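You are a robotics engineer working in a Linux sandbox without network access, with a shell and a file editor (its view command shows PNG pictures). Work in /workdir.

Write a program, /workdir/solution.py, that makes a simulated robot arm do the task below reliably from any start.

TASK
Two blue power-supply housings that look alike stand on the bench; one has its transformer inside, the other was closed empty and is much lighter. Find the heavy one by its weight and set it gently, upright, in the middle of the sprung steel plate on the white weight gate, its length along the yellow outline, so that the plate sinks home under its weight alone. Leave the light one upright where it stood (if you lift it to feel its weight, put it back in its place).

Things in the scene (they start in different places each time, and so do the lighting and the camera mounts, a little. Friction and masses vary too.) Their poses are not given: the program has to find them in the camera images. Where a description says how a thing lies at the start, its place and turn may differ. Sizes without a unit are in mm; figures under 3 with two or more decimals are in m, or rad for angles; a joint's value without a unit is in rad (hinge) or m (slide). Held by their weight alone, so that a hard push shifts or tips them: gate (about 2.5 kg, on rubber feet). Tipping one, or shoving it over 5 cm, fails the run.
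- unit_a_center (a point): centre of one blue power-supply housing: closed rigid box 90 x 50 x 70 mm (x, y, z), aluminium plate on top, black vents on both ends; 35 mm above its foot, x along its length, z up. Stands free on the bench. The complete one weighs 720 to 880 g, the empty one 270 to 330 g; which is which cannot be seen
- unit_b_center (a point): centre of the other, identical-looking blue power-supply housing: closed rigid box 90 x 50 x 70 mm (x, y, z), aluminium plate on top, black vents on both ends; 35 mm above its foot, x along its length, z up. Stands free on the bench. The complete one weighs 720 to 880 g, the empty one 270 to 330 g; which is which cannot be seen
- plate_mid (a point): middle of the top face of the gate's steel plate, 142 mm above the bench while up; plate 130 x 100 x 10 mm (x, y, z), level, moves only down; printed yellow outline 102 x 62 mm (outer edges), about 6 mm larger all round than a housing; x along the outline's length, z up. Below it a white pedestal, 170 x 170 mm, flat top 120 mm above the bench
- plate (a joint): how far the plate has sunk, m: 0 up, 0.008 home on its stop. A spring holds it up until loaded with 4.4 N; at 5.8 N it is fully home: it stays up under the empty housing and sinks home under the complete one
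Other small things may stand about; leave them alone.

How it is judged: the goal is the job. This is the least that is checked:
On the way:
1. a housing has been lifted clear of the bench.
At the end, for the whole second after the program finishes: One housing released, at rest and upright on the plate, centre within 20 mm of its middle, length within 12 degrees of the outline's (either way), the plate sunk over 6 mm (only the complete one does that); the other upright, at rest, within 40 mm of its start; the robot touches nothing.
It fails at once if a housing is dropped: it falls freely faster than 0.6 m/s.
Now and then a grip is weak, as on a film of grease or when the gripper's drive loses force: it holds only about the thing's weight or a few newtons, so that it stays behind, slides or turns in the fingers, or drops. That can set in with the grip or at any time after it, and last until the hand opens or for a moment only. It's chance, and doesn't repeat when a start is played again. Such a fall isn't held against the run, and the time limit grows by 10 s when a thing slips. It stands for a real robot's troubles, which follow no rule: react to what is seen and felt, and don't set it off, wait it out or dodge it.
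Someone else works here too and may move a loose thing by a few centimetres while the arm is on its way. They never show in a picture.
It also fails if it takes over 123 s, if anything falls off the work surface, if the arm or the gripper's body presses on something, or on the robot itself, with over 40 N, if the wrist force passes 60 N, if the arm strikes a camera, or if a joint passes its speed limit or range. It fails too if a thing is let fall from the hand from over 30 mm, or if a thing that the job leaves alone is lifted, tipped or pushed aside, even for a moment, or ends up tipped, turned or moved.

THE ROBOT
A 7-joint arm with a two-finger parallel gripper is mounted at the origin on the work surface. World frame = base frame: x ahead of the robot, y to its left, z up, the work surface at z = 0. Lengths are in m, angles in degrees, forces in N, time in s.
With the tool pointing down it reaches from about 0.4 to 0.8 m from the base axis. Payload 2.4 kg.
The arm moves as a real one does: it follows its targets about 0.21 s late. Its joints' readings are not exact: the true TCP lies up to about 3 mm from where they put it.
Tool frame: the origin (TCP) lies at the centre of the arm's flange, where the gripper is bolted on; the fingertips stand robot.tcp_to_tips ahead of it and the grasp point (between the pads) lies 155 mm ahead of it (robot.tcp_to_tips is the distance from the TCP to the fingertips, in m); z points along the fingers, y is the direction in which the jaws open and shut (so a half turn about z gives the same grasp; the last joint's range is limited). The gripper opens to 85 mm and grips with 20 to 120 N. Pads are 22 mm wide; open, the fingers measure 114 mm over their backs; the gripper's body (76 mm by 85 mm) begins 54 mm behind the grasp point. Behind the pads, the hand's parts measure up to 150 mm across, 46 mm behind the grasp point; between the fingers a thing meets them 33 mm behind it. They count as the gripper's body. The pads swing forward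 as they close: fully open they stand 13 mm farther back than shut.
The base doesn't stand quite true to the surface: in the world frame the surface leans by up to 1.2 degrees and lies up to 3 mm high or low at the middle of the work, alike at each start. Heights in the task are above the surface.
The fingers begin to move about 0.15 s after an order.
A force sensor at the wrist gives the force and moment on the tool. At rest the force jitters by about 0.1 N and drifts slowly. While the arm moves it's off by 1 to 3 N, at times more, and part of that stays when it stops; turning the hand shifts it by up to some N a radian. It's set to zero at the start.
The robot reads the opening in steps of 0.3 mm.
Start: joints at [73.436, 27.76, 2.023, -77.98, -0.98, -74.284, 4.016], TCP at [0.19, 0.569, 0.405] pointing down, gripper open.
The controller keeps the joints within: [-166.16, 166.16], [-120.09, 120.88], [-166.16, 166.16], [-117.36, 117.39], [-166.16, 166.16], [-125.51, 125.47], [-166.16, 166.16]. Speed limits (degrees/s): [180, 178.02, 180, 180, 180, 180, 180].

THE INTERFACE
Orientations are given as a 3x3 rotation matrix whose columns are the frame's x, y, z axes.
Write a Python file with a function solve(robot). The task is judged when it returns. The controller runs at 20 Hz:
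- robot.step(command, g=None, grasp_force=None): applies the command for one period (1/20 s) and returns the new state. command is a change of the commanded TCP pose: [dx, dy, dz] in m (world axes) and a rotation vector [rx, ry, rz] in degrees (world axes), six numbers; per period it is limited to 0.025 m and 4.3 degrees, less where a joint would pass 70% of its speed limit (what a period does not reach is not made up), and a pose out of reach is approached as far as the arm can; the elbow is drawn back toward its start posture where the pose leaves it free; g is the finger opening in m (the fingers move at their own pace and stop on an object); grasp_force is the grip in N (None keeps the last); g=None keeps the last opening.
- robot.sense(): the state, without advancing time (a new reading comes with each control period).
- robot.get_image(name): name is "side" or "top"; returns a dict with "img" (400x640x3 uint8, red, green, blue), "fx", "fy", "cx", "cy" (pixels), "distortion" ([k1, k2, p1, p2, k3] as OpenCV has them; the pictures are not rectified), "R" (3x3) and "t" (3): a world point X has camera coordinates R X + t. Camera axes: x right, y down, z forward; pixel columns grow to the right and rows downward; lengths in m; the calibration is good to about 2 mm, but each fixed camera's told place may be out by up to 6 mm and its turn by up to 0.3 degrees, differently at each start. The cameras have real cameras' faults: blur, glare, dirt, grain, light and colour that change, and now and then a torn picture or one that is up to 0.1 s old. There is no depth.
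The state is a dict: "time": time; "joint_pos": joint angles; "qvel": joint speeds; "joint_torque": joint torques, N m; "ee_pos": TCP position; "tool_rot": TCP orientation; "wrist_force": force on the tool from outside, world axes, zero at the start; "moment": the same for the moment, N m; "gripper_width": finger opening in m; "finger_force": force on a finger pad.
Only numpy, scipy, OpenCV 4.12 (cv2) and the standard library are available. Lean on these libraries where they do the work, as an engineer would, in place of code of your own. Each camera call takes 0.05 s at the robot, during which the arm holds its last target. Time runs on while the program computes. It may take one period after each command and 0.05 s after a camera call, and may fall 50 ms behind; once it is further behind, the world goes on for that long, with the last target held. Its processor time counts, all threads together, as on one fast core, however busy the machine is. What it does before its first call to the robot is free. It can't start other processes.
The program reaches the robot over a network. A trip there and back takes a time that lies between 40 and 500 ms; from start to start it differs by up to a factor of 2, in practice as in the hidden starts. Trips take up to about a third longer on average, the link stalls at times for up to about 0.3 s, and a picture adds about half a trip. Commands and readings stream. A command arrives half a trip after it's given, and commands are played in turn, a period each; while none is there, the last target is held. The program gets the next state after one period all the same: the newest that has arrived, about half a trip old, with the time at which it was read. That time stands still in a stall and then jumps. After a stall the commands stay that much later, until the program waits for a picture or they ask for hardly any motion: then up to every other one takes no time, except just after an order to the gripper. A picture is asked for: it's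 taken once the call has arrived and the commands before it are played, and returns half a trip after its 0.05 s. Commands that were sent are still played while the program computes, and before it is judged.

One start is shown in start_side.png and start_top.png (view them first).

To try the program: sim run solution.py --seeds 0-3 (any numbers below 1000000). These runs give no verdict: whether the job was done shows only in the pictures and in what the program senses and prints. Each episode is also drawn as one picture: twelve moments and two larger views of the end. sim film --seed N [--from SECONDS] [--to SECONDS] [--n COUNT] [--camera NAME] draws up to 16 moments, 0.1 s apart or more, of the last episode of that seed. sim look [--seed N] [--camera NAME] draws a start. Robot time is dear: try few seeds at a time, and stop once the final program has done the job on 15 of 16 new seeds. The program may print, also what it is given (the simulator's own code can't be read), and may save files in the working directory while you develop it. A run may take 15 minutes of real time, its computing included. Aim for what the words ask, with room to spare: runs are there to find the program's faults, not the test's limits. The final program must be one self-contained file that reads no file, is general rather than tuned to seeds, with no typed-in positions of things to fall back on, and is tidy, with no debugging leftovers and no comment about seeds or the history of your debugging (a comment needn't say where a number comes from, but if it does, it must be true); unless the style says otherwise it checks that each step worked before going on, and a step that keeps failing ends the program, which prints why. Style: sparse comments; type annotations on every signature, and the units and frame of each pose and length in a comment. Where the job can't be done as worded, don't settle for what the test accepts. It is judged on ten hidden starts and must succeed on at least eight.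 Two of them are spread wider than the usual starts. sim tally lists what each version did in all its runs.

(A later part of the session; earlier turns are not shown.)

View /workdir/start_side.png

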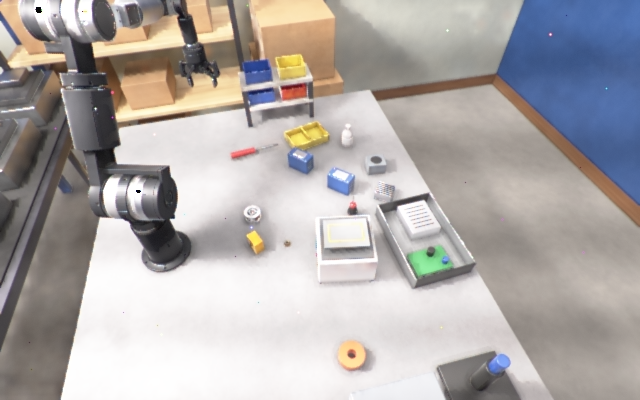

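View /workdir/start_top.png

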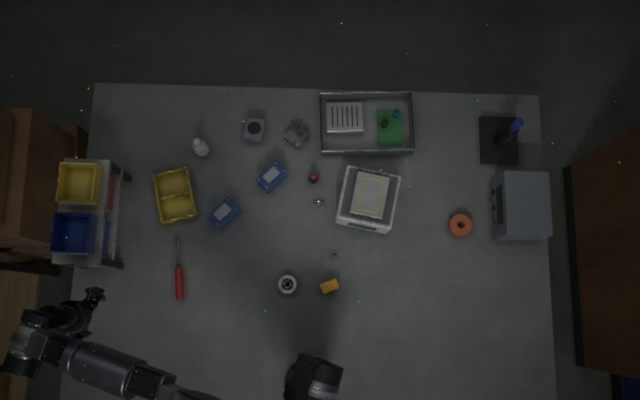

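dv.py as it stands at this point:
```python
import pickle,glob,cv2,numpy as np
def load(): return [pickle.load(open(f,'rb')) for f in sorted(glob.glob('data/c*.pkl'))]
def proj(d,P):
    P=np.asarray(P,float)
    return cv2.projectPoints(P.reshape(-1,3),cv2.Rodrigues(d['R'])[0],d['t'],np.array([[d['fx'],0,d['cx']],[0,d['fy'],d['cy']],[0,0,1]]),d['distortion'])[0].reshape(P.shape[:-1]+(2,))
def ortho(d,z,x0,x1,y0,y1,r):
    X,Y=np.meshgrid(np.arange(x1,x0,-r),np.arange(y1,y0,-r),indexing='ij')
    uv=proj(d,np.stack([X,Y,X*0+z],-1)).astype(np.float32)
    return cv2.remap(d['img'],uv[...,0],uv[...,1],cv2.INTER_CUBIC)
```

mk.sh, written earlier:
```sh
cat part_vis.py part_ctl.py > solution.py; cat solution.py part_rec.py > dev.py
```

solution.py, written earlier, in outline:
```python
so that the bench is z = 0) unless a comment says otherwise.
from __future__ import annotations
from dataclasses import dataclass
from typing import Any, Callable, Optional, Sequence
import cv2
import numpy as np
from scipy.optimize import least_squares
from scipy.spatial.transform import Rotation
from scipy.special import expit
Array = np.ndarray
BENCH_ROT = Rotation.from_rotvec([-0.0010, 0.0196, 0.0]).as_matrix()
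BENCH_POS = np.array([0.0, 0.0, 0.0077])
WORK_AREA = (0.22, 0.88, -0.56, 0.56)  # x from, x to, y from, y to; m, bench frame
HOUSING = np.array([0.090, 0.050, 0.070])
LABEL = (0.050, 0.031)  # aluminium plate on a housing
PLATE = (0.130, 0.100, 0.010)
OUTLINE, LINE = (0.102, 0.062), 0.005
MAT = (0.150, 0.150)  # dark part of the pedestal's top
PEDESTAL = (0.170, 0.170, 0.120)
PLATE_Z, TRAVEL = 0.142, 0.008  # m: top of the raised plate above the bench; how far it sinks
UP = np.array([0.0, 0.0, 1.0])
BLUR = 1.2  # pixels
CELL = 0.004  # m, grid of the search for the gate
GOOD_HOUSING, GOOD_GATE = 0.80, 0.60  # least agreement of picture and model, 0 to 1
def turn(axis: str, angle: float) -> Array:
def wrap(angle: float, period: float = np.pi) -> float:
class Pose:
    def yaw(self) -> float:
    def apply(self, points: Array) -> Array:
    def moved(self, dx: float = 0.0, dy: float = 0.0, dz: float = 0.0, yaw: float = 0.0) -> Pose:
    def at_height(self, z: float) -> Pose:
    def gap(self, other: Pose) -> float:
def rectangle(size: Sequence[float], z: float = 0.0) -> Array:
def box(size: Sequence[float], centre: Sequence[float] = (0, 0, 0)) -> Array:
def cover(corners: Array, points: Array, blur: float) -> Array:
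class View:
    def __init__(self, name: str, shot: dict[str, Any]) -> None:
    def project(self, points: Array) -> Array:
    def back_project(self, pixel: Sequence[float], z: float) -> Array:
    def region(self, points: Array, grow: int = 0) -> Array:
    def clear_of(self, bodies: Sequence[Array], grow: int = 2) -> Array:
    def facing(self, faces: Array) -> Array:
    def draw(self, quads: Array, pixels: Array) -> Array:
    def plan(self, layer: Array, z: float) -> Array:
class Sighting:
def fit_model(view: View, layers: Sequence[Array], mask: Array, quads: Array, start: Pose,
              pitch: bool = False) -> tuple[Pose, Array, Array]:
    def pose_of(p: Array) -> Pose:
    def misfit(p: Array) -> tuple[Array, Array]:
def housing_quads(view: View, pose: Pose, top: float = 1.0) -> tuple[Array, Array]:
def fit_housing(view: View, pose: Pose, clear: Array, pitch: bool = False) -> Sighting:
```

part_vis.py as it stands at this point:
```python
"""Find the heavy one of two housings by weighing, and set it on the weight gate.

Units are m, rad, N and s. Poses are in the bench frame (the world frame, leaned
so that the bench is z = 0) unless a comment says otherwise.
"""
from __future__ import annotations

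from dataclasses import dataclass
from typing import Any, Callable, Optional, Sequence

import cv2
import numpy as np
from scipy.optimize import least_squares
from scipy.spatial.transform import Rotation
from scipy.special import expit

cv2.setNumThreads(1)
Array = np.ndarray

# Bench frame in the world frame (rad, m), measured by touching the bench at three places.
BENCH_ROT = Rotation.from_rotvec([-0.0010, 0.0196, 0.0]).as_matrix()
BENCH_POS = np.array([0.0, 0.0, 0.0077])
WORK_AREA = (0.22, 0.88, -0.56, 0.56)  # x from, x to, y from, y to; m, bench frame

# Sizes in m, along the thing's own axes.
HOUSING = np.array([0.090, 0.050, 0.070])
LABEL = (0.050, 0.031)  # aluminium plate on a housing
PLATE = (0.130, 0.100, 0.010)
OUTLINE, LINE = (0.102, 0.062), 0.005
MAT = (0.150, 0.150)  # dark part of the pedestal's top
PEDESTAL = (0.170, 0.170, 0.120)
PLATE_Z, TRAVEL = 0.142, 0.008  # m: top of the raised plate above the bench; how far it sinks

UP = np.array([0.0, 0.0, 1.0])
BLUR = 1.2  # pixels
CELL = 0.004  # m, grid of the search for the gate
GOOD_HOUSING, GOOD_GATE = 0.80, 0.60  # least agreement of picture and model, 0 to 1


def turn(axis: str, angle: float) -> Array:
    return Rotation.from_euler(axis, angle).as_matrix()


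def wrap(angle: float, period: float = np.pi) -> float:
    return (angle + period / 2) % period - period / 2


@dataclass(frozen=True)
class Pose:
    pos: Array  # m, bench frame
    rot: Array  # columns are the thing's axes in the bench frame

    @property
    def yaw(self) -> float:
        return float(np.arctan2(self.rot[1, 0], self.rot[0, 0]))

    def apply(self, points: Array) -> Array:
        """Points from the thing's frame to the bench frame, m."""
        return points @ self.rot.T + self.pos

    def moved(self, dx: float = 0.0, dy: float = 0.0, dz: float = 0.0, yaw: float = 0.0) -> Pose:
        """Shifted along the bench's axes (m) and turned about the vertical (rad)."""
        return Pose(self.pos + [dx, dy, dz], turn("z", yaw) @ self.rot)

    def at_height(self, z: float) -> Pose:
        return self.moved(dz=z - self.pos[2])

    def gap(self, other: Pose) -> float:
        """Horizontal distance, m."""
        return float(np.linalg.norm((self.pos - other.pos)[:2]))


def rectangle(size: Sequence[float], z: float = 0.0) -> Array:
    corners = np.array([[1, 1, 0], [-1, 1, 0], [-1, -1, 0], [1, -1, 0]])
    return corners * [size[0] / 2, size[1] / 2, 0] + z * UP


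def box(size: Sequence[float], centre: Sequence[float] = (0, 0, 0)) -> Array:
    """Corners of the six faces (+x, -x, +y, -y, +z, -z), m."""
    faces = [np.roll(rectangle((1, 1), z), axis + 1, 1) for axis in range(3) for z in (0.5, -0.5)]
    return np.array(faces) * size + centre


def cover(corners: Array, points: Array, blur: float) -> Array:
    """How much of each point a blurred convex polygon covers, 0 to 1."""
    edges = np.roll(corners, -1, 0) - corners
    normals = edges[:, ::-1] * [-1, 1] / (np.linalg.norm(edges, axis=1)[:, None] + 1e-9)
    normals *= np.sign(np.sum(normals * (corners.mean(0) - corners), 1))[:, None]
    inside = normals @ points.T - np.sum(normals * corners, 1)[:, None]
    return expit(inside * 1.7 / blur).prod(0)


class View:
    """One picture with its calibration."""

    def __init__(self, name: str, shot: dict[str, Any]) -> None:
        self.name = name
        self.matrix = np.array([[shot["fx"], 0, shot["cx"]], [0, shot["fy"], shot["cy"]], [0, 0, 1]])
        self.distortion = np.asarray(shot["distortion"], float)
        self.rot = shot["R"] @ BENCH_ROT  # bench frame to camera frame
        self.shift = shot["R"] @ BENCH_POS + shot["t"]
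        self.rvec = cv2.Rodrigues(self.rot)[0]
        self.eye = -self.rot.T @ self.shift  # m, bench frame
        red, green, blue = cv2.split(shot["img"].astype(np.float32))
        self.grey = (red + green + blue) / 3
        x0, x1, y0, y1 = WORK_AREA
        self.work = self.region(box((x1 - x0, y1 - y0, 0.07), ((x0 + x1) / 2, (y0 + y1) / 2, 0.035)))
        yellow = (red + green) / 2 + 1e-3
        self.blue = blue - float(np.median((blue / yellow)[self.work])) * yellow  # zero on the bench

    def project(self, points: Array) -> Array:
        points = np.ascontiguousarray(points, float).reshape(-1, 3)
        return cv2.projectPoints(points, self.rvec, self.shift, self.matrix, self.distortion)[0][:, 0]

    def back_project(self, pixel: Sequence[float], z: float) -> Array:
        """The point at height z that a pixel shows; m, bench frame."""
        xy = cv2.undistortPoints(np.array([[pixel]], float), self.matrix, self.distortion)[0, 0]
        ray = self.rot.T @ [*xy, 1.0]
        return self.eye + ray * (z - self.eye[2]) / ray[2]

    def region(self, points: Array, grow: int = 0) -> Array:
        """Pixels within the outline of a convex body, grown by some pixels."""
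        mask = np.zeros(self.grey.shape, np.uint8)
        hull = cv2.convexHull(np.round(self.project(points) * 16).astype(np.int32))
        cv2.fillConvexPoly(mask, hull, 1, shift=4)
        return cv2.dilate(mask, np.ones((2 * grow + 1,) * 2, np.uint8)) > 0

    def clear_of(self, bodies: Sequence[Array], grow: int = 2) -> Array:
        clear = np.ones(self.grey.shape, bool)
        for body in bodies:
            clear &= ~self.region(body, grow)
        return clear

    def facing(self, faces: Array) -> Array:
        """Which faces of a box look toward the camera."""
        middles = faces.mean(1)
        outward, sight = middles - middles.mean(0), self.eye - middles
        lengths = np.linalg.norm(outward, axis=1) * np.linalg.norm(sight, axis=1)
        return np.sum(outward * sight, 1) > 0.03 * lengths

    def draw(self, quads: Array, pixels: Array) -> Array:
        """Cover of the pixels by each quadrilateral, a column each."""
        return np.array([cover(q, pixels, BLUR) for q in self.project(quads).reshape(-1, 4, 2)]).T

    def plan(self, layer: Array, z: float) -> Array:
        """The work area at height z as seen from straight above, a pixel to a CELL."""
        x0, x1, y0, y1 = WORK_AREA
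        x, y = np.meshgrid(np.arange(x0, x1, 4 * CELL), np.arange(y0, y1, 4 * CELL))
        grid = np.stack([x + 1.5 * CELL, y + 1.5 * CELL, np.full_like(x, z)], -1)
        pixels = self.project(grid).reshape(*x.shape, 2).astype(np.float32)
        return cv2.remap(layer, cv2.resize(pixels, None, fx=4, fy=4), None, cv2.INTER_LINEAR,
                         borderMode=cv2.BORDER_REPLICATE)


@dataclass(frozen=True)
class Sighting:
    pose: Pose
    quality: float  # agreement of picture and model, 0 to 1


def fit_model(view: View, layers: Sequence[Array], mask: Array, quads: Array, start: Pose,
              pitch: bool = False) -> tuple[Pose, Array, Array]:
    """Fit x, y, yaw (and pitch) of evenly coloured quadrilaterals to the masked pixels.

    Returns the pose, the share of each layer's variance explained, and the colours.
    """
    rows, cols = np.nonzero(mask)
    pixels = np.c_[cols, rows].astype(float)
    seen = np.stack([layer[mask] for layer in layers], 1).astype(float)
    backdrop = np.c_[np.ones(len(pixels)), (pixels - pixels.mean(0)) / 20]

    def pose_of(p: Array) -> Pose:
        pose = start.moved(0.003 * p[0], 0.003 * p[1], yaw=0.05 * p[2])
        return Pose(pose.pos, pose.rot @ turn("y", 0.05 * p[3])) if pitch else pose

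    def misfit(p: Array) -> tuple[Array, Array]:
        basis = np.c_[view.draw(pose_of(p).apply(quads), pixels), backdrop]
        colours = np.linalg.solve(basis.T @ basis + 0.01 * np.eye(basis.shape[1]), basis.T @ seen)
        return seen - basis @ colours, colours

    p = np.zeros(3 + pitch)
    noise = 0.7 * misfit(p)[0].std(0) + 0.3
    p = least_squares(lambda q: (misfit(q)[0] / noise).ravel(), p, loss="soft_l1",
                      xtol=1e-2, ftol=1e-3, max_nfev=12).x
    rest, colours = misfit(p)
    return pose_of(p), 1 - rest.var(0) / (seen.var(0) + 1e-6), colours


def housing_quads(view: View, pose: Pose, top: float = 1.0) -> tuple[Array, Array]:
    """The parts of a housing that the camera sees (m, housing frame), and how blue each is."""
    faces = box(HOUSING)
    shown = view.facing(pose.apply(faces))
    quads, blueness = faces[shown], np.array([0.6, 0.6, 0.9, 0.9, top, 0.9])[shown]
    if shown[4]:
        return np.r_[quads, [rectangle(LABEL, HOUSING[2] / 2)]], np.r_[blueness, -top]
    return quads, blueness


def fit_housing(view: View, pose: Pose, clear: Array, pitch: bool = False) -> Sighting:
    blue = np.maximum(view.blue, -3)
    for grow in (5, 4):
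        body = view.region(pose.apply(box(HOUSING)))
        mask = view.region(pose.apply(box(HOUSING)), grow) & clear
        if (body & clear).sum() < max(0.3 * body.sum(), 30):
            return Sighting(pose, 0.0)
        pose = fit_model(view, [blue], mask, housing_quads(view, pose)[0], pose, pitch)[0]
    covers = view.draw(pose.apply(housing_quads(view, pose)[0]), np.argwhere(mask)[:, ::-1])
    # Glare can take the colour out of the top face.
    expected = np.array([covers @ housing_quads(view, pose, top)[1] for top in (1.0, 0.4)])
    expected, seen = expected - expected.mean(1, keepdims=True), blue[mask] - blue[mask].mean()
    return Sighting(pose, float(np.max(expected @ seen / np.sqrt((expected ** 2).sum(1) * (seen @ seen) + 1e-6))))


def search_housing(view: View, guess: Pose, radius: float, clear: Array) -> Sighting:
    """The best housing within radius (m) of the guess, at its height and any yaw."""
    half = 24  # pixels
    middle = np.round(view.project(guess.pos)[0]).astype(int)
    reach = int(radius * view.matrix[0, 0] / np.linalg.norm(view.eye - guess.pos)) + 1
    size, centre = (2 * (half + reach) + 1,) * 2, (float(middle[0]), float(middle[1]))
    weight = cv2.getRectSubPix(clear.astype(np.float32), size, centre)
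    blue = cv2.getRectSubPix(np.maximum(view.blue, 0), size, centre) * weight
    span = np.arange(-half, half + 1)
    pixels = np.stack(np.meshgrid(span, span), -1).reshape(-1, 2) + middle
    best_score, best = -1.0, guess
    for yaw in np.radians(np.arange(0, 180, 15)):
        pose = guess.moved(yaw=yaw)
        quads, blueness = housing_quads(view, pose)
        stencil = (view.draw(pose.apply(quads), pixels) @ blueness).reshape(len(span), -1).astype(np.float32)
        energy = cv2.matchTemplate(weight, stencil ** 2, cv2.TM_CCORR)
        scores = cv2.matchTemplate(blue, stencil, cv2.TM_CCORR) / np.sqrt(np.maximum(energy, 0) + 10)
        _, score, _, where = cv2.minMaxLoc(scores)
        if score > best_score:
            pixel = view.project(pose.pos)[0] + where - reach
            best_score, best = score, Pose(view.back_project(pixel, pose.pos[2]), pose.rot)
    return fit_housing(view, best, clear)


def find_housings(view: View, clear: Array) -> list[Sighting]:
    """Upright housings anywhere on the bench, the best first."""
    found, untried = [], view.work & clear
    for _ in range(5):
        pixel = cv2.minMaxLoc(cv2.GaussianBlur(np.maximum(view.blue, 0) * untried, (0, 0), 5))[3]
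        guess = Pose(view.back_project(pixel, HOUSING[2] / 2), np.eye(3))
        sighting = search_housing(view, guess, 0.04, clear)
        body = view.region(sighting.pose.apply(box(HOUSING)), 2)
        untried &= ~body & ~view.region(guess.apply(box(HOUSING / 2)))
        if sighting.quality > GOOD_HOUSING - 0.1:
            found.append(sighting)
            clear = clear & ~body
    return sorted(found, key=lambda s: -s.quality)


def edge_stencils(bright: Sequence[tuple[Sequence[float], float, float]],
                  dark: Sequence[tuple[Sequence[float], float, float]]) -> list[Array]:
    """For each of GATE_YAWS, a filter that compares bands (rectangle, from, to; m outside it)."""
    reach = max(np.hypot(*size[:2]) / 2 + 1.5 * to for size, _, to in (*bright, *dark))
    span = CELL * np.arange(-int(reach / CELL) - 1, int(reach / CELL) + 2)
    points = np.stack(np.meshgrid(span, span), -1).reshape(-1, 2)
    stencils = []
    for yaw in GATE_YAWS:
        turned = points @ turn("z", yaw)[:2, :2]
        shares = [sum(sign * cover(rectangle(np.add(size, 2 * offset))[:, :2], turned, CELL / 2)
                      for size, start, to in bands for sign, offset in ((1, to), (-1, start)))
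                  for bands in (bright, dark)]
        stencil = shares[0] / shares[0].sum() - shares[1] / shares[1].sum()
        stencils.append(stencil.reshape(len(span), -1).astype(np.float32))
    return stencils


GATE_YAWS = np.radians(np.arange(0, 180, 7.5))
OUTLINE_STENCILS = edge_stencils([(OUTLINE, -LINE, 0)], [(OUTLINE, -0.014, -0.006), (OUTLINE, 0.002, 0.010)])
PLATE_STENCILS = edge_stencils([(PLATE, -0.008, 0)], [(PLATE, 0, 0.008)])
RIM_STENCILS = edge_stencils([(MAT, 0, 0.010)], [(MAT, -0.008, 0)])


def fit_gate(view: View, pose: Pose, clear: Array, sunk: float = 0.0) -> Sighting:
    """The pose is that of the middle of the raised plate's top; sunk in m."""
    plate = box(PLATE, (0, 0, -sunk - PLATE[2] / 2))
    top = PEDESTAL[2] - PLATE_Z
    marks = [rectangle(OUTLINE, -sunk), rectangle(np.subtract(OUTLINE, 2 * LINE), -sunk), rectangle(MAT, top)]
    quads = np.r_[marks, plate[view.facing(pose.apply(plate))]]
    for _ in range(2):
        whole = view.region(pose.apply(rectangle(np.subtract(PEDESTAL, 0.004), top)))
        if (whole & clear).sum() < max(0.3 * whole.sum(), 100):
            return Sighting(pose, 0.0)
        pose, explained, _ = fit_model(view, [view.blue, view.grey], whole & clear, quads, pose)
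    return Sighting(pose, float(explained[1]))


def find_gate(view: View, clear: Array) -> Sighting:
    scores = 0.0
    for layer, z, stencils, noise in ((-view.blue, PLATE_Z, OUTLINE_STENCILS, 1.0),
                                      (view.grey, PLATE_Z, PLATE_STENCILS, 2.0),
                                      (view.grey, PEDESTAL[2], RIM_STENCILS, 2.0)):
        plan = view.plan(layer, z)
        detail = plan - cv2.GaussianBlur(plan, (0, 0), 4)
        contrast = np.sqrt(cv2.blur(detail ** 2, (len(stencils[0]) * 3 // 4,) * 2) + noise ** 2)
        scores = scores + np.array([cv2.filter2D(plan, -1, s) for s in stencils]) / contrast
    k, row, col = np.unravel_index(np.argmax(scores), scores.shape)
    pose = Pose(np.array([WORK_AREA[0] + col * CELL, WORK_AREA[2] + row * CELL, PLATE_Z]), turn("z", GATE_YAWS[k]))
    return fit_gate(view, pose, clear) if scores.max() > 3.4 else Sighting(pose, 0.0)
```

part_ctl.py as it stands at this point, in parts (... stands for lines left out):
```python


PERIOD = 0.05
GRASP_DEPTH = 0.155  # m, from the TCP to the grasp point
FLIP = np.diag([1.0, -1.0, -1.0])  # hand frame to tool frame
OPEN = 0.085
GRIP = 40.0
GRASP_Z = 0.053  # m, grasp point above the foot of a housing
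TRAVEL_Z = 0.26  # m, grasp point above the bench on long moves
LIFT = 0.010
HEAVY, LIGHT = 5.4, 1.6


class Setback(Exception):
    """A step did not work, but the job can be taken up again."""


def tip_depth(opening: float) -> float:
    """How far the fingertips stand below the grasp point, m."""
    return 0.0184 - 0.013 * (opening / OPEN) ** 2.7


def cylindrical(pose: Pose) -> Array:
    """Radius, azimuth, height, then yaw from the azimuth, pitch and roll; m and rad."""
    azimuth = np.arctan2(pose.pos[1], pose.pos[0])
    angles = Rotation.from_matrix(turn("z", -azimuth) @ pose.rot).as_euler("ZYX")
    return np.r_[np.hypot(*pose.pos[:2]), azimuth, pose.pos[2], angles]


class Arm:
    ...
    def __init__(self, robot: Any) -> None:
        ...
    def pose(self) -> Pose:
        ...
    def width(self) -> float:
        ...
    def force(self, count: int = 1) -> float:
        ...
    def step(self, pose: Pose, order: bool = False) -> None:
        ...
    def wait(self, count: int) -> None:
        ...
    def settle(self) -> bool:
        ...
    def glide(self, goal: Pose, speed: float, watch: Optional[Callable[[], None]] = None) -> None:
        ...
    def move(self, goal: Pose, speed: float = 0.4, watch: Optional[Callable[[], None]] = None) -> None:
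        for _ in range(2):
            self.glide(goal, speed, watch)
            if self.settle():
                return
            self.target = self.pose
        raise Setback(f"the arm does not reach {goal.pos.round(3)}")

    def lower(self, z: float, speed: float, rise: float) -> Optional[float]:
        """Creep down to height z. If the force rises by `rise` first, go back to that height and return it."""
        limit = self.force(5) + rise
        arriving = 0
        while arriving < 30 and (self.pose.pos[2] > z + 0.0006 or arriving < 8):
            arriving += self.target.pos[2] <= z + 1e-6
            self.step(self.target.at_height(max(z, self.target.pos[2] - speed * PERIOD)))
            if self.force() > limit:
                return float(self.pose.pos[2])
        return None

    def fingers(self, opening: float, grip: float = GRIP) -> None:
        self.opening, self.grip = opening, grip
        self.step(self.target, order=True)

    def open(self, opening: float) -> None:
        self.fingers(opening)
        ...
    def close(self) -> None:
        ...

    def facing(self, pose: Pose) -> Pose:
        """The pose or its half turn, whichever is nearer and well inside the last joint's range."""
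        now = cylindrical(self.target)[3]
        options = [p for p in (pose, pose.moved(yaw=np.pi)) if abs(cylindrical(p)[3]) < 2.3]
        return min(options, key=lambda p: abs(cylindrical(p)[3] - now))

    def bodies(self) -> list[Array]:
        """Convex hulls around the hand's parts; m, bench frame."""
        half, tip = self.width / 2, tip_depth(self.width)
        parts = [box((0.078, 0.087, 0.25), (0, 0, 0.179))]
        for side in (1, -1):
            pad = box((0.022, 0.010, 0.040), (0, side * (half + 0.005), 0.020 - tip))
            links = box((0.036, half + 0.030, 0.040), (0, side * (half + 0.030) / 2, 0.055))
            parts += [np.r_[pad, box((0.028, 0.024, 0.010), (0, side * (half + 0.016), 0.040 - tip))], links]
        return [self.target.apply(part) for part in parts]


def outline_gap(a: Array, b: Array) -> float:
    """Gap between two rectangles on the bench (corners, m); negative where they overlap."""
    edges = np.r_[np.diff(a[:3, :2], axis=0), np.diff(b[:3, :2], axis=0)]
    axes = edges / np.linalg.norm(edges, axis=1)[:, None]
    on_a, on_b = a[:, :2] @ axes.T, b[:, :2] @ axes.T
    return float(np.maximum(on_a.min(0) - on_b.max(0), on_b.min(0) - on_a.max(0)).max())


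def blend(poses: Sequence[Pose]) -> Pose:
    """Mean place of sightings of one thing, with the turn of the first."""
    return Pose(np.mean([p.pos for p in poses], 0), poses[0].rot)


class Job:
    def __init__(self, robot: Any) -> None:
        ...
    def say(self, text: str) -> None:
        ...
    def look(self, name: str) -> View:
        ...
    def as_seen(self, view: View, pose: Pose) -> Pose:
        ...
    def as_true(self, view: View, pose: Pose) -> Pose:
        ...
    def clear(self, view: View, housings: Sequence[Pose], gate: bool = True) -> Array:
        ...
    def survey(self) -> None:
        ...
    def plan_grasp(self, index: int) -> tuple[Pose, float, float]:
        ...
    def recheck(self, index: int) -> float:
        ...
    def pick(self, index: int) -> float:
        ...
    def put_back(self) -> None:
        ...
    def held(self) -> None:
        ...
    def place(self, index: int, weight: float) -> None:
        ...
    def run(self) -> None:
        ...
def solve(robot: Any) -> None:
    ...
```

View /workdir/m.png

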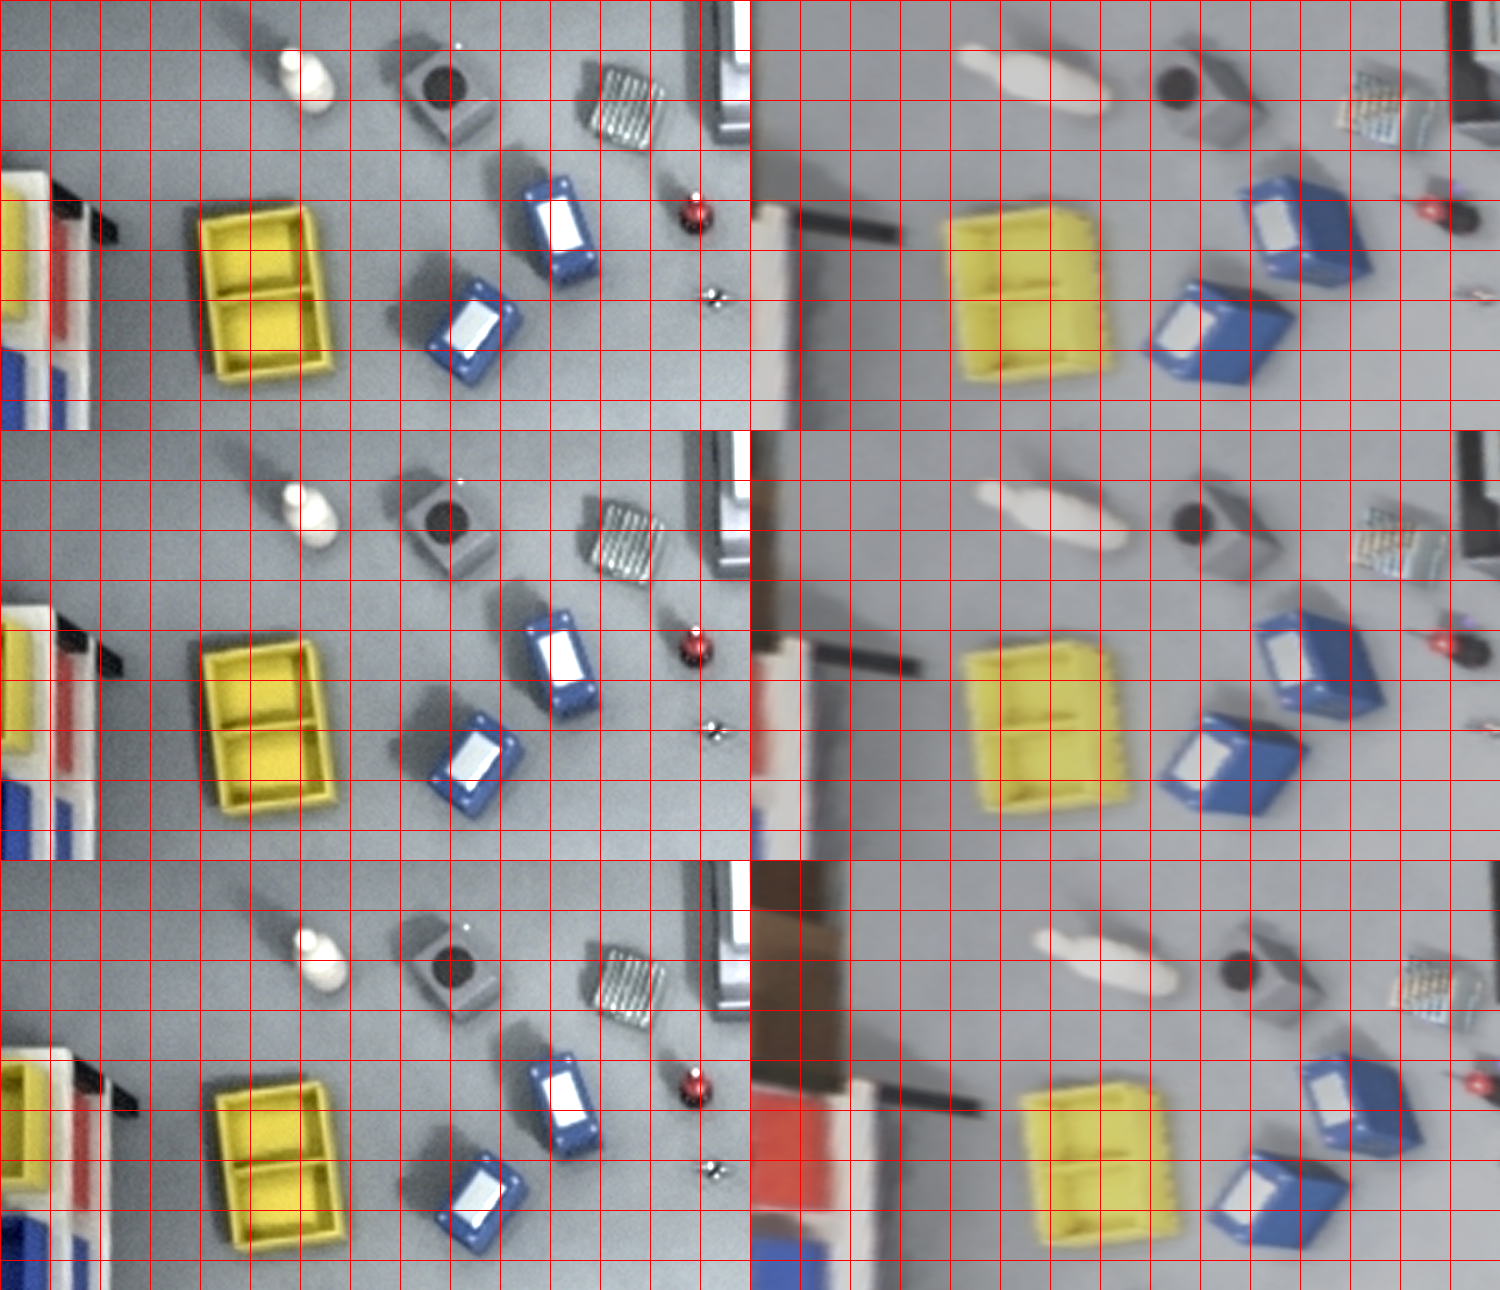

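```bash
cd /workdir; python3 - <<'E'
s=open('part_vis.py').read()
# general searches
a=s.index("def find_housings("); b=s.index("def edge_stencils")
s=s[:a]+'''def blue_spots(view: View, clear: Array, count: int) -> list[tuple[int, int]]:
    """Pixels in the middle of the strongest blue patches."""
    blue, spots = np.maximum(view.blue, 0) * (view.work & clear), []
    for _ in range(count):
        spots.append(cv2.minMaxLoc(cv2.GaussianBlur(blue, (0, 0), 5))[3])
        cv2.circle(blue, spots[-1], 14, 0.0, -1)
    return spots


'''+s[b:]
s=s.replace("    for yaw in np.radians(np.arange(0, 180, 15)):\n        pose = guess.moved","    for yaw in np.radians(np.arange(0, 180 if abs(guess.rot[2, 2]) > 0.9 else 360, 15)):\n        pose = guess.moved")
a=s.index("def find_gate(")
s=s[:a]+'''def search_gate(view: View, clear: Array, near: Optional[Pose] = None) -> Sighting:
    """The gate anywhere on the bench, or near where it was."""
    scores = np.zeros(1)
    for layer, z, stencils, noise in ((-view.blue, PLATE_Z, OUTLINE_STENCILS, 1.0),
                                      (view.grey, PLATE_Z, PLATE_STENCILS, 2.0),
                                      (view.grey, PEDESTAL[2], RIM_STENCILS, 2.0)):
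        plan, shown = view.plan(layer, z), view.plan(clear.astype(np.float32), z)
        detail = (plan - cv2.GaussianBlur(plan * shown, (0, 0), 4) / (cv2.GaussianBlur(shown, (0, 0), 4) + 1e-3)) * shown
        contrast = np.sqrt(cv2.blur(detail ** 2, (len(stencils[0]) * 3 // 4,) * 2) + noise ** 2)
        scores = scores + np.array([cv2.filter2D(detail, -1, s) for s in stencils]) / contrast
    rows, cols = np.indices(scores.shape[1:])
    x, y = WORK_AREA[0] + cols * CELL, WORK_AREA[2] + rows * CELL
    if near:
        scores *= np.hypot(x - near.pos[0], y - near.pos[1]) < 0.06
        scores *= (np.abs(wrap(GATE_YAWS - near.yaw)) < 0.6)[:, None, None]
    k, row, col = np.unravel_index(np.argmax(scores), scores.shape)
    pose = Pose(np.array([x[row, col], y[row, col], PLATE_Z]), turn("z", GATE_YAWS[k]))
    print(f"[{scores.max():.2f}]", end="")
    return fit_gate(view, pose, clear) if near or scores.max() > 3.2 else Sighting(pose, 0.0)


def tip_depth(opening: float) -> float:
    """How far the fingertips stand ahead of the grasp point, m."""
    return 0.0184 - 0.013 * (opening / OPEN) ** 2.7


def hand_parts(opening: float) -> list[Array]:
    """Convex parts of the gripper as points; m, hand frame (see Arm)."""
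    finger = np.array([(opening - OPEN) / 2, tip_depth(OPEN) - tip_depth(opening)])
    angles = np.linspace(0, 2 * np.pi, 12, endpoint=False)
    circle = np.c_[np.cos(angles), np.sin(angles)]
    knuckle, hinge, elbow, drive, root = (0.006 * circle + yz for yz in (
        finger + [0.068, 0.046], finger + [0.050, 0.040], finger * [0.25, 1.6] + [0.062, 0.093],
        [0.031, 0.089], [0.013, 0.083]))
    pad = finger + [[0.043, 0.032], [0.057, 0.032], [0.043, -0.005], [0.051, -0.005]]
    links = ((0.011, pad), (0.012, np.r_[pad[:2], knuckle, hinge]), (0.008, np.r_[knuckle, elbow]),
             (0.008, np.r_[drive, elbow]), (0.016, np.r_[root, hinge]))
    parts = [np.array([[x, side * y, z] for x in (-half, half) for y, z in profile])
             for half, profile in links for side in (1, -1)]
    for rings in (((0.037, 0.150), (0.037, 0.095), (0.020, 0.072)), ((0.026, 0.150), (0.026, 0.300))):
        parts.append(np.vstack([np.c_[radius * circle, np.full(len(circle), z)] for radius, z in rings]))
    return parts


def sight_hand(view: View, empty: View, hand: Pose, opening: float) -> Sighting:
    """Where the dark hand appears to be, given a picture of the same place without it."""
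    half, reach, fine = 36, 7, 4  # pixels, pixels, samples per pixel
    middle = np.round(view.project(hand.apply(0.05 * UP))[0])
    now, before = (cv2.getRectSubPix(v.grey, (2 * (half + reach) + 1,) * 2, tuple(middle)) for v in (view, empty))
    before *= np.median(now / (before + 1))
    contrast = np.maximum(before - float(np.percentile(now, 6)), 1)
    covered = np.clip(2 * (before - now) / contrast - 0.5, 0, 1)
    weight = np.minimum(contrast / np.median(contrast), 1) ** 2
    shape = np.zeros((fine * (2 * half + 1),) * 2, np.float32)
    for part in hand_parts(opening):
        corners = (view.project(hand.apply(part)) - middle + half + 0.5) * fine - 0.5
        cv2.fillConvexPoly(shape, cv2.convexHull(np.round(corners * 16).astype(np.int32)), 1.0, shift=4)
    shape = cv2.GaussianBlur(cv2.resize(shape, (2 * half + 1,) * 2, interpolation=cv2.INTER_AREA), (0, 0), 0.6)
    scores = (2 * cv2.matchTemplate(weight * covered, shape, cv2.TM_CCORR)
              - cv2.matchTemplate(weight, shape ** 2, cv2.TM_CCORR))
    _, score, _, where = cv2.minMaxLoc(cv2.resize(scores, None, fx=8, fy=8, interpolation=cv2.INTER_CUBIC))
    pixel = view.project(hand.pos)[0] + (np.array(where) + 0.5) / 8 - 0.5 - reach
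    return Sighting(Pose(view.back_project(pixel, hand.pos[2]), hand.rot), score / float(np.sum(shape ** 2)))
'''
s=s.replace("UP = np.array","OPEN = 0.085  # m, the gripper's full opening\n\nUP = np.array")
open('part_vis.py','w').write(s)

c=open('part_ctl.py').read()
c=c.replace("OPEN = 0.085\n","").replace("GRASP_Z = 0.053","GRASP_Z = 0.056")
a=c.index("def tip_depth"); b=c.index("def cylindrical"); c=c[:a]+c[b:]
a=c.index("    def bodies(self)"); b=c.index("def outline_gap"); c=c[:a].rstrip()+"\n\n\n"+c[b:]
a=c.index("    def lower(self"); b=c.index("    def fingers(")
c=c[:a]+'''    def lower(self, z: float, speed: float, limit: float) -> Optional[float]:
        """Creep down to height z (m); returns the height at which the force passed the limit, if it did."""
        waited = 0
        while waited < 30 and (waited < 8 or self.pose.pos[2] > z + 0.0007):
            waited += self.target.pos[2] <= z + 1e-6
            self.step(self.target.at_height(max(z, self.target.pos[2] - speed * PERIOD)))
            if self.force() > limit:
                return float(self.pose.pos[2])
        return None

'''+c[b:]
a=c.index("def blend(")
c=c[:a]+'''@dataclass(frozen=True)
class Grasp:
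    hand: Pose
    opening: float  # m
    room: float  # m, least gap between the hand and anything known


def resting(rot: Array, floor: float) -> Pose:
    """A housing turned by rot that rests at height floor (m)."""
    return Pose(UP * (floor + np.abs(rot[2]) @ HOUSING / 2), rot)


def upright(pose: Pose) -> bool:
    return bool(pose.rot[2, 2] > 0.9)


class Job:
    def __init__(self, robot: Any) -> None:
        self.robot, self.arm = robot, Arm(robot)
        self.lookout = self.arm.target.at_height(TRAVEL_Z)  # hand pose that hides nothing from the cameras
        self.bias = {"top": np.zeros(2), "side": np.zeros(2)}  # m, how far each camera's x, y are off
        self.housings: list[Pose] = []  # centres
        self.gate: Optional[Pose] = None  # middle of the raised plate's top
        self.index = 0  # the housing being worked on
        self.weight = 0.0  # N, of that housing when last lifted
        self.tare = 0.0  # N, reading of the empty hand
        self.grasp: Optional[Grasp] = None  # how the housing in the hand was taken
        self.setbacks = 0

    def say(self, text: str) -> None:
        print(f"{self.arm.state['time']:5.1f} s  {text}")

    def look(self, name: str) -> View:
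        return View(name, self.robot.get_image(name))

    def as_seen(self, view: View, pose: Pose) -> Pose:
        return pose.moved(*self.bias[view.name])

    def as_true(self, view: View, pose: Pose) -> Pose:
        return pose.moved(*-self.bias[view.name])

    def fuse(self, views: Sequence[View], sightings: Sequence[Sighting], good: float) -> Optional[Pose]:
        """Mean place of the good sightings, with the turn of the first."""
        poses = [self.as_true(v, s.pose) for v, s in zip(views, sightings) if s.quality > good]
        return Pose(np.mean([p.pos for p in poses], 0), poses[0].rot) if poses else None

    def clear(self, view: View, housings: Sequence[Pose], gate: bool = True) -> Array:
        """Pixels that the hand, these housings and the gate leave free."""
        bodies = [self.arm.target.apply(part) for part in hand_parts(self.arm.width)]
        bodies += [pose.apply(box(HOUSING)) for pose in housings]
        if gate and self.gate:
            bodies += [self.gate.apply(box(PEDESTAL, (0, 0, PEDESTAL[2] / 2 - PLATE_Z))),
                       self.gate.apply(rectangle(PLATE))]
        return view.clear_of([body + [*self.bias[view.name], 0] for body in bodies])

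    def on_plate(self, housing: Pose) -> bool:
        return bool(housing.pos[2] > PEDESTAL[2])

    def sight(self, views: Sequence[View], guess: Pose, others: Sequence[Pose], radius: float) -> list[Sighting]:
        return [search_housing(v, self.as_seen(v, guess), radius, self.clear(v, others, not self.on_plate(guess)))
                for v in views]

    def survey(self) -> View:
        """Find the gate and both housings; returns the side picture."""
        views = [self.look("top"), self.look("side")]
        gates = [search_gate(v, v.clear_of([])) for v in views]
        self.gate = self.fuse(views, gates, GOOD_GATE)
        if self.gate is None:
            raise Setback("the gate is not to be seen")
        guesses: list[Pose] = []
        for view in views:
            for pixel in blue_spots(view, self.clear(view, []), 4):
                guess = Pose(view.back_project(pixel, HOUSING[2] / 2), np.eye(3))
                if all(guess.gap(known) > 0.05 for known in guesses):
                    sighting = search_housing(view, guess, 0.04, self.clear(view, guesses))
                    if sighting.quality > GOOD_HOUSING - 0.1 and all(sighting.pose.gap(g) > 0.05 for g in guesses):
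                        guesses.append(sighting.pose)
        pairs = [self.sight(views, guess, [g for g in guesses if g is not guess], 0.025) for guess in guesses]
        pairs = [pair for pair in pairs if max(s.quality for s in pair) > GOOD_HOUSING]
        if len(pairs) < 2:
            raise Setback("two housings are not to be seen")
        pairs = sorted(pairs, key=lambda pair: -sum(s.quality for s in pair))[:2]
        apart = [(side.pose.pos - top.pose.pos)[:2]
                 for (top, side), good in zip((*pairs, gates), (GOOD_HOUSING, GOOD_HOUSING, GOOD_GATE))
                 if min(top.quality, side.quality) > good]
        if apart:
            self.bias = {"top": -np.median(apart, 0) / 2, "side": np.median(apart, 0) / 2}
        self.gate = self.fuse(views, gates, GOOD_GATE)
        self.housings = [self.fuse(views, pair, GOOD_HOUSING) for pair in pairs]
        self.say(f"survey {[(p.pos[:2].round(3).tolist(), round(np.degrees(p.yaw))) for p in (*self.housings, self.gate)]} {self.bias['side'].round(4)} {[round(s.quality, 2) for p in (*pairs, gates) for s in p]}")
        return views[1]

    def calibrate(self, empty: View) -> None:
        """Show the side camera the open hand, broadside against bare bench, to learn how far it is off."""
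        def clutter(hand: Pose) -> float:
            behind = empty.grey[empty.region(hand.apply(box((0.05, 0.17, 0.14), (0, 0, 0.06))))]
            return float(behind.std() / behind.mean())

        places = [turn("z", azimuth) @ [radius, 0, 0.20]
                  for radius in (0.47, 0.52, 0.57) for azimuth in np.radians(np.arange(20, 61, 5))]
        hand = min((Pose(p, turn("z", np.arctan2(*(p - empty.eye)[1::-1]))) for p in places), key=clutter)
        self.arm.move(self.arm.facing(hand))
        sighting = sight_hand(self.look("side"), empty, self.arm.pose, self.arm.width)
        error = (sighting.pose.pos - self.arm.pose.pos)[:2] - self.bias["side"]
        self.say(f"calibration at {hand.pos.round(2)} {(error * 1e3).round(1)} q{sighting.quality:.2f}")
        if sighting.quality > GOOD_HAND and np.linalg.norm(error) < 0.018:
            self.bias = {name: bias + error for name, bias in self.bias.items()}
            self.housings = [pose.moved(*-error) for pose in self.housings]
            self.gate = self.gate.moved(*-error)

    def find_again(self, views: Sequence[View], index: int) -> Pose:
        """A housing that may have fallen or tipped, near its last known place."""
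        last, other = self.housings[index], self.housings[1 - index]
        sightings = self.sight(views, last, [other], 0.06)
        if min(s.quality for s in sightings) > GOOD_HOUSING and self.agree(views, sightings):
            return self.fuse(views, sightings, GOOD_HOUSING)
        tried = [sightings]
        for view in views:
            spots = np.array(blue_spots(view, self.clear(view, [other], gate=False), 3))
            pixel = spots[np.argmin(np.linalg.norm(spots - view.project(last.pos), axis=1))]
            for rest in (resting(rot, floor) for rot in ATTITUDES for floor in (0.0, PLATE_Z - TRAVEL)):
                guess = self.as_true(view, Pose(view.back_project(pixel, rest.pos[2]), rest.rot))
                if (guess.gap(self.gate) < 0.09) == self.on_plate(guess) and guess.gap(last) < 0.3:
                    tried.append(self.sight(views, guess, [other], 0.035))
        best = max(tried, key=lambda pair: sum(s.quality ** 4 for s in pair) if self.agree(views, pair)
                   else max(s.quality ** 4 for s in pair))
        self.say(f"find again {[(round(p[0].pose.pos[2], 3), round(p[0].quality, 2), round(p[1].quality, 2)) for p in tried]}")
        pose = self.fuse(views, best, max(GOOD_HOUSING, max(s.quality for s in best) - 0.1))
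        if pose is None:
            raise Setback("a housing is not to be seen")
        return pose

    def agree(self, views: Sequence[View], sightings: Sequence[Sighting]) -> bool:
        top, side = (self.as_true(v, s.pose) for v, s in zip(views, sightings))
        return top.gap(side) < 0.012

    def sight_gate(self, view: View, loads: Sequence[Pose], sunk: float) -> Sighting:
        clear = self.clear(view, loads, gate=False)
        sighting = fit_gate(view, self.as_seen(view, self.gate), clear, sunk)
        if sighting.quality < GOOD_GATE or self.as_true(view, sighting.pose).gap(self.gate) > 0.005:
            found = fit_gate(view, search_gate(view, clear, self.gate).pose, clear, sunk)
            return max(sighting, found, key=lambda s: s.quality)
        return sighting

    def review(self) -> None:
        """Go to the lookout and bring the housings' and the gate's poses up to date."""
        arm = self.arm
        arm.glide(arm.target.at_height(max(TRAVEL_Z, arm.target.pos[2])), 0.25)
        arm.move(self.lookout, 0.5)
        views = [self.look("top"), self.look("side")]
        for index in (self.index, 1 - self.index):
            self.housings[index] = self.find_again(views, index)
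        loads = [pose for pose in self.housings if self.on_plate(pose)]
        gates = [self.sight_gate(v, self.housings, TRAVEL * bool(loads)) for v in views]
        self.gate = self.fuse(views, gates, GOOD_GATE) or self.gate
        self.say(f"review {[(p.pos.round(3).tolist(), round(np.degrees(p.yaw))) for p in (*self.housings, self.gate)]} {[round(s.quality, 2) for s in gates]}")

    def plan_grasp(self, index: int) -> Grasp:
        housing, other = self.housings[index], self.housings[1 - index]
        neighbour = other.apply(rectangle(HOUSING))
        pedestal = self.gate.apply(rectangle(PEDESTAL))
        options = []
        for along in np.linspace(-0.024, 0.024, 9):
            hand = Pose(housing.apply(np.array([along, 0, GRASP_Z - HOUSING[2] / 2])), housing.rot)
            to_gate = 1.0 if self.on_plate(housing) else min(
                outline_gap(hand.apply(rectangle(size)), pedestal) for size in ((0.040, 0.150), (0.076, 0.085)))
            for opening in np.linspace(OPEN, 0.061, 9):
                to_other = outline_gap(hand.apply(rectangle((0.024, opening + 0.029))), neighbour)
                room = min(to_gate, to_other, (opening - HOUSING[1]) / 2)
                options.append((min(room, 0.006) + room - 0.5 * abs(along) + 0.01 * opening, hand, opening, room))
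        _, hand, opening, room = max(options, key=lambda option: option[0])
        return Grasp(self.arm.facing(hand), float(opening), room)

    def recheck(self) -> bool:
        """Look past the hand for housings that were moved; tells whether the one below it was seen."""
        view, seen = self.look("side"), []
        for index in (self.index, 1 - self.index):
            known = self.housings[index]
            sighting = self.sight([view], known, [self.housings[1 - index]], 0.06)[0]
            pose = self.as_true(view, sighting.pose)
            self.say(f"recheck {index} {((pose.pos - known.pos) * 1e3).round(1)} {np.degrees(wrap(pose.yaw - known.yaw)):.1f} q{sighting.quality:.2f}")
            seen.append(sighting.quality > GOOD_HOUSING)
            if seen[-1] and (pose.gap(known) > 0.007 or abs(wrap(pose.yaw - known.yaw)) > 0.17):
                self.housings[index] = pose
        return seen[0]

    def reach(self) -> Grasp:
        """Bring the open fingers down on both sides of the housing."""
        arm, grasp = self.arm, self.plan_grasp(self.index)
        arm.glide(grasp.hand.at_height(max(arm.target.pos[2] - 0.06, grasp.hand.pos[2] + 0.11)), 0.45)
        for _ in range(4):
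            if grasp.room < 0.002:
                raise Setback("there is no room for the fingers beside the housing")
            arm.open(grasp.opening)
            touching = grasp.hand.moved(dz=HOUSING[2] - GRASP_Z + tip_depth(grasp.opening))
            arm.move(touching.moved(dz=0.014), 0.25)
            if not (self.recheck() or self.recheck() or self.setbacks):
                raise Setback("the housing is not where it was")
            before, grasp = grasp, self.plan_grasp(self.index)
            if grasp.hand.gap(before.hand) < 0.001 and grasp.opening == before.opening and grasp.room >= 0.002:
                break
        else:
            raise Setback("the housing's place stays uncertain")
        self.say(f"enter, opening {grasp.opening:.3f} room {grasp.room:.3f}")
        limit = arm.force(5) + 3.0
        arm.glide(touching.moved(dz=0.003), 0.03)
        if arm.lower(touching.pos[2] - 0.0025, 0.003, limit) is not None:
            arm.step(arm.target.moved(dz=0.008))
            raise Setback("a finger met something on the way down")
        arm.move(grasp.hand, 0.06)
        return grasp

    def carried(self, count: int = 5) -> float:
        """Weight that hangs in the hand, N."""
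        return self.tare - self.arm.force(count)

    def check_hold(self) -> None:
        if self.arm.width < HOUSING[1] - 0.008:
            self.housings[self.index] = self.arm.pose.at_height(HOUSING[2] / 2)
            raise Setback("the housing has left the hand")

    def weigh(self) -> float:
        """Grip the housing, lift it clear and return its weight, N."""
        arm = self.arm
        grasp = self.reach()
        arm.wait(4)
        self.tare = arm.force(5)
        arm.close()
        self.say(f"closed {arm.width:.4f} {arm.state['finger_force']:.1f} {arm.state['wrist_force'][2]:.1f}")
        if abs(arm.width - HOUSING[1]) > 0.005:
            raise Setback("the fingers did not close on the housing's sides")
        self.grasp = grasp
        arm.move(grasp.hand.moved(dz=LIFT + TRAVEL * self.on_plate(self.housings[self.index])), 0.03, self.check_hold)
        arm.wait(6)
        self.check_hold()
        return self.carried(6)

    def put_back(self) -> None:
        arm, grasp = self.arm, self.grasp
        if self.carried() > LIGHT:
            touched = arm.lower(grasp.hand.pos[2], 0.004, arm.force(5) + 1.5)
            self.say(f"put back {touched} {grasp.hand.pos[2]}")
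            if touched is not None:
                arm.step(arm.target.at_height(touched))
        self.release(grasp.opening)

    def release(self, opening: float) -> None:
        self.arm.open(opening)
        self.grasp = None
        self.arm.glide(self.arm.target.moved(dz=0.08), 0.2)

    def align(self) -> None:
        """With the housing held over the plate, centre it by what the side camera sees of both."""
        arm = self.arm
        for _ in range(3):
            view, hand = self.look("side"), arm.target
            self.check_hold()
            expected = Pose(hand.apply(self.in_hand.pos), hand.rot @ self.in_hand.rot)
            mirrored = expected.at_height(2 * PLATE_Z - expected.pos[2])
            own = view.region(self.as_seen(view, expected).apply(box(HOUSING)), 2)
            clear = self.clear(view, [], False) & (own | self.clear(view, [mirrored], False))
            load = fit_housing(view, self.as_seen(view, expected), self.clear(view, [], False), pitch=True)
            load2 = fit_housing(view, self.as_seen(view, expected), clear, pitch=True)
            for l in (load, load2):
                self.say(f"load {(hand.rot.T @ (self.as_true(view, l.pose).pos - expected.pos) * 1e3).round(1)} {Rotation.from_matrix(expected.rot.T @ l.pose.rot).as_euler('ZYX', degrees=True).round(1)} q{l.quality:.2f}")
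            if load.quality > GOOD_HOUSING:
                along, across, _ = hand.rot.T @ (self.as_true(view, load.pose).pos - expected.pos)
                expected = Pose(expected.pos + hand.rot @ [along, np.clip(across, -0.005, 0.005), 0], expected.rot)
            gate = self.sight_gate(view, [expected], 0.0)
            self.say(f"gate {((self.as_true(view, gate.pose).pos - self.gate.pos) * 1e3).round(1)} {np.degrees(wrap(gate.pose.yaw - self.gate.yaw)):.1f} q{gate.quality:.2f}")
            if gate.quality > GOOD_GATE:
                self.gate = self.as_true(view, gate.pose)
            shift = (self.gate.pos - expected.pos)[:2]
            arm.move(hand.moved(*shift, yaw=wrap(self.gate.yaw - hand.yaw)), 0.08, self.check_hold)
            if np.linalg.norm(shift) < 0.010:
                return

    def place(self) -> None:
        arm, housing = self.arm, self.housings[self.index]
        self.in_hand = Pose(self.grasp.hand.rot.T @ (housing.pos - self.grasp.hand.pos) * [1, 0, 1], np.eye(3))
        over = arm.facing(self.gate.moved(dz=GRASP_Z + HOVER))
        over = over.moved(*-(over.rot @ self.in_hand.pos)[:2])
        arm.glide(arm.target.at_height(over.pos[2]), 0.25, self.check_hold)
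        arm.move(over, 0.3, self.check_hold)
        self.align()
        hanging = arm.force(5)
        self.housings[self.index] = self.gate.moved(dz=HOUSING[2] / 2 - TRAVEL)
        if self.carried() > self.weight - 3.5:
            touched = arm.lower(PLATE_Z + GRASP_Z - 0.006, 0.005, hanging + 2.2)
            self.check_hold()
            if touched is None:
                raise Setback("the plate was not met")
            self.say(f"plate met at {touched - GRASP_Z:.4f}")
            # The hand follows the plate down and lets go just short of the stop, so it never presses.
            if arm.lower(touched - TRAVEL + 0.001, 0.005, hanging + self.weight) is not None:
                arm.step(arm.target.at_height(arm.pose.pos[2]))
            self.say(f"still carrying {self.carried(3):.1f}")
        self.release(OPEN)

    def attempt(self) -> None:
        """Weigh in turn until the heavy housing is in the hand, then set it on the plate."""
        for _ in range(5):
            if not upright(self.housings[self.index]):
                raise Setback("the housing has tipped over")
            self.weight = self.weigh()
            self.say(f"housing {self.index} weighs {self.weight:.1f} N")
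            if self.weight > HEAVY:
                return self.place()
            self.put_back()
            if self.weight > LIGHT and not self.on_plate(self.housings[self.index]):
                self.index = 1 - self.index
        raise Setback("neither housing weighs enough")

    def misplaced(self) -> Optional[str]:
        housing = self.housings[self.index]
        if not (self.on_plate(housing) and upright(housing)):
            return "the heavy housing is not upright on the plate"
        off, turned = housing.gap(self.gate), abs(np.degrees(wrap(housing.yaw - self.gate.yaw)))
        self.say(f"off {(self.gate.rot.T @ (housing.pos - self.gate.pos) * 1e3).round(1)} {turned:.1f}")
        if off > 0.007 or turned > 5:
            return f"the housing stands {off * 1000:.0f} mm and {turned:.0f} degrees off the outline"
        return None

    def run(self) -> None:
        self.calibrate(self.survey())
        self.index = max((0, 1), key=lambda i: (round(self.plan_grasp(i).room, 3), -self.housings[i].gap(self.gate)))
        for self.setbacks in range(3):
            try:
                self.attempt()
            except Setback as setback:
                self.say(str(setback))
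                self.arm.wait(10)
                self.look("side")
                self.release(self.grasp.opening if self.grasp else self.arm.opening or OPEN)
            self.review()
            fault = self.misplaced()
            if fault is None:
                return self.say("done")
            self.say(fault)


def solve(robot: Any) -> None:
    job = Job(robot)
    try:
        job.run()
    except Setback as setback:
        job.say(f"stopped: {setback}")
'''
c=c.replace("TRAVEL_Z = 0.26 ","TRAVEL_Z = 0.27 ").replace("LIFT = 0.010","""LIFT = 0.010
HOVER = 0.025
GOOD_HAND = 0.6
ATTITUDES = (np.eye(3), turn("x", np.pi / 2), turn("y", np.pi / 2), turn("x", np.pi))""")
open('part_ctl.py','w').write(c)
E
sh mk.sh
cat > t5.py <<'E'
from solution import *
import dv,time
class FR:
    def __init__(s,o,k): s.o=o; s.k=k
    def sense(s): return s.o['s']
    def get_image(s,n): return s.o['ims'][2*s.k+(n=='side')][1]
for o in dv.load():
    t=time.process_time(); j=Job(FR(o,0)); j.survey(); print('   ',round(time.process_time()-t,2),[(round(j.plan_grasp(i).room,4),round(j.plan_grasp(i).opening,3)) for i in (0,1)])
E
OMP_NUM_THREADS=1 python3 t5.py
```

```text
[4.42][4.56]  0.0 s  survey [([0.428, -0.01], 44), ([0.504, 0.139], 37), ([0.542, -0.255], 16)] [ 0.0022 -0.0086] [0.97, 0.94, 0.96, 0.94, 0.8, 0.81]
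    0.92 [(np.float64(0.0175), 0.085), (np.float64(0.0175), 0.085)]
[4.37][4.25]  0.0 s  survey [([0.499, 0.128], 163), ([0.604, 0.331], 25), ([0.461, -0.215], 3)] [ 0.0004 -0.0001] [0.95, 0.93, 0.91, 0.88, 0.81, 0.92]
    0.95 [(np.float64(0.0175), 0.085), (np.float64(0.0175), 0.085)]
[4.18][3.54]  0.0 s  survey [([0.51, 0.378], 143), ([0.627, 0.107], 104), ([0.533, -0.216], 166)] [-0.0003  0.0031] [0.92, 0.92, 0.9, 0.9, 0.85, 0.91]
    0.93 [(np.float64(0.0175), 0.085), (np.float64(0.0175), 0.085)]
[4.44][4.31]  0.0 s  survey [([0.489, 0.116], 11), ([0.479, 0.28], 150), ([0.581, -0.308], 163)] [-0.0035 -0.0013] [0.93, 0.94, 0.9, 0.93, 0.84, 0.83]
    0.94 [(np.float64(0.0175), 0.085), (np.float64(0.0175), 0.085)]
[4.37][4.86]  0.0 s  survey [([0.492, 0.388], 135), ([0.492, 0.109], 21), ([0.58, -0.278], 165)] [0.0007 0.0002] [0.97, 0.92, 0.97, 0.92, 0.77, 0.75]
    0.91 [(np.float64(0.0175), 0.085), (np.float64(0.0175), 0.085)]
[4.11][4.17]  0.0 s  survey [([0.518, 0.012], 27), ([0.494, 0.301], 91), ([0.516, -0.261], 173)] [-0.0008  0.0021] [0.94, 0.94, 0.95, 0.9, 0.79, 0.84]
    0.95 [(np.float64(0.0175), 0.085), (np.float64(0.0175), 0.085)]
[4.08][3.76]  0.0 s  survey [([0.468, 0.217], 150), ([0.413, 0.123], 104), ([0.563, -0.125], 171)] [-0.0017  0.0016] [0.94, 0.94, 0.94, 0.88, 0.82, 0.83]
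    0.92 [(0.009, 0.07), (np.float64(0.0175), 0.085)]
[4.37][3.80]  0.0 s  survey [([0.517, 0.135], 158), ([0.632, 0.216], 122), ([0.436, -0.212], 176)] [0.0031 0.0036] [0.95, 0.97, 0.95, 0.95, 0.78, 0.76]
    0.98 [(np.float64(0.0175), 0.085), (np.float64(0.0175), 0.085)]
[4.11][4.36]  0.0 s  survey [([0.613, 0.135], 20), ([0.515, 0.222], 144), ([0.441, -0.236], 10)] [-0.0011 -0.0028] [0.97, 0.97, 0.97, 0.93, 0.78, 0.62]
    0.81 [(np.float64(0.0175), 0.085), (np.float64(0.0175), 0.085)]
[4.21][4.46]  0.0 s  survey [([0.609, -0.014], 163), ([0.355, 0.384], 42), ([0.523, -0.292], 10)] [-0.0064  0.0002] [0.94, 0.86, 0.87, 0.89, 0.77, 0.91]
    0.88 [(np.float64(0.0175), 0.085), (np.float64(0.0175), 0.085)]
[3.81][4.59]  0.0 s  survey [([0.496, 0.061], 129), ([0.411, 0.253], 153), ([0.555, -0.351], 168)] [-0.0008  0.0039] [0.96, 0.93, 0.94, 0.93, 0.77, 0.81]
    0.94 [(np.float64(0.0175), 0.085), (np.float64(0.0175), 0.085)]
[1.99][4.97]  0.0 s  survey [([0.59, 0.238], 110), ([0.45, 0.184], 65), ([0.438, -0.149], 164)] [0.005 0.002] [0.95, 0.96, 0.95, 0.88, 0.0, 0.83]
    0.87 [(np.float64(0.0175), 0.085), (np.float64(0.0175), 0.085)]
```

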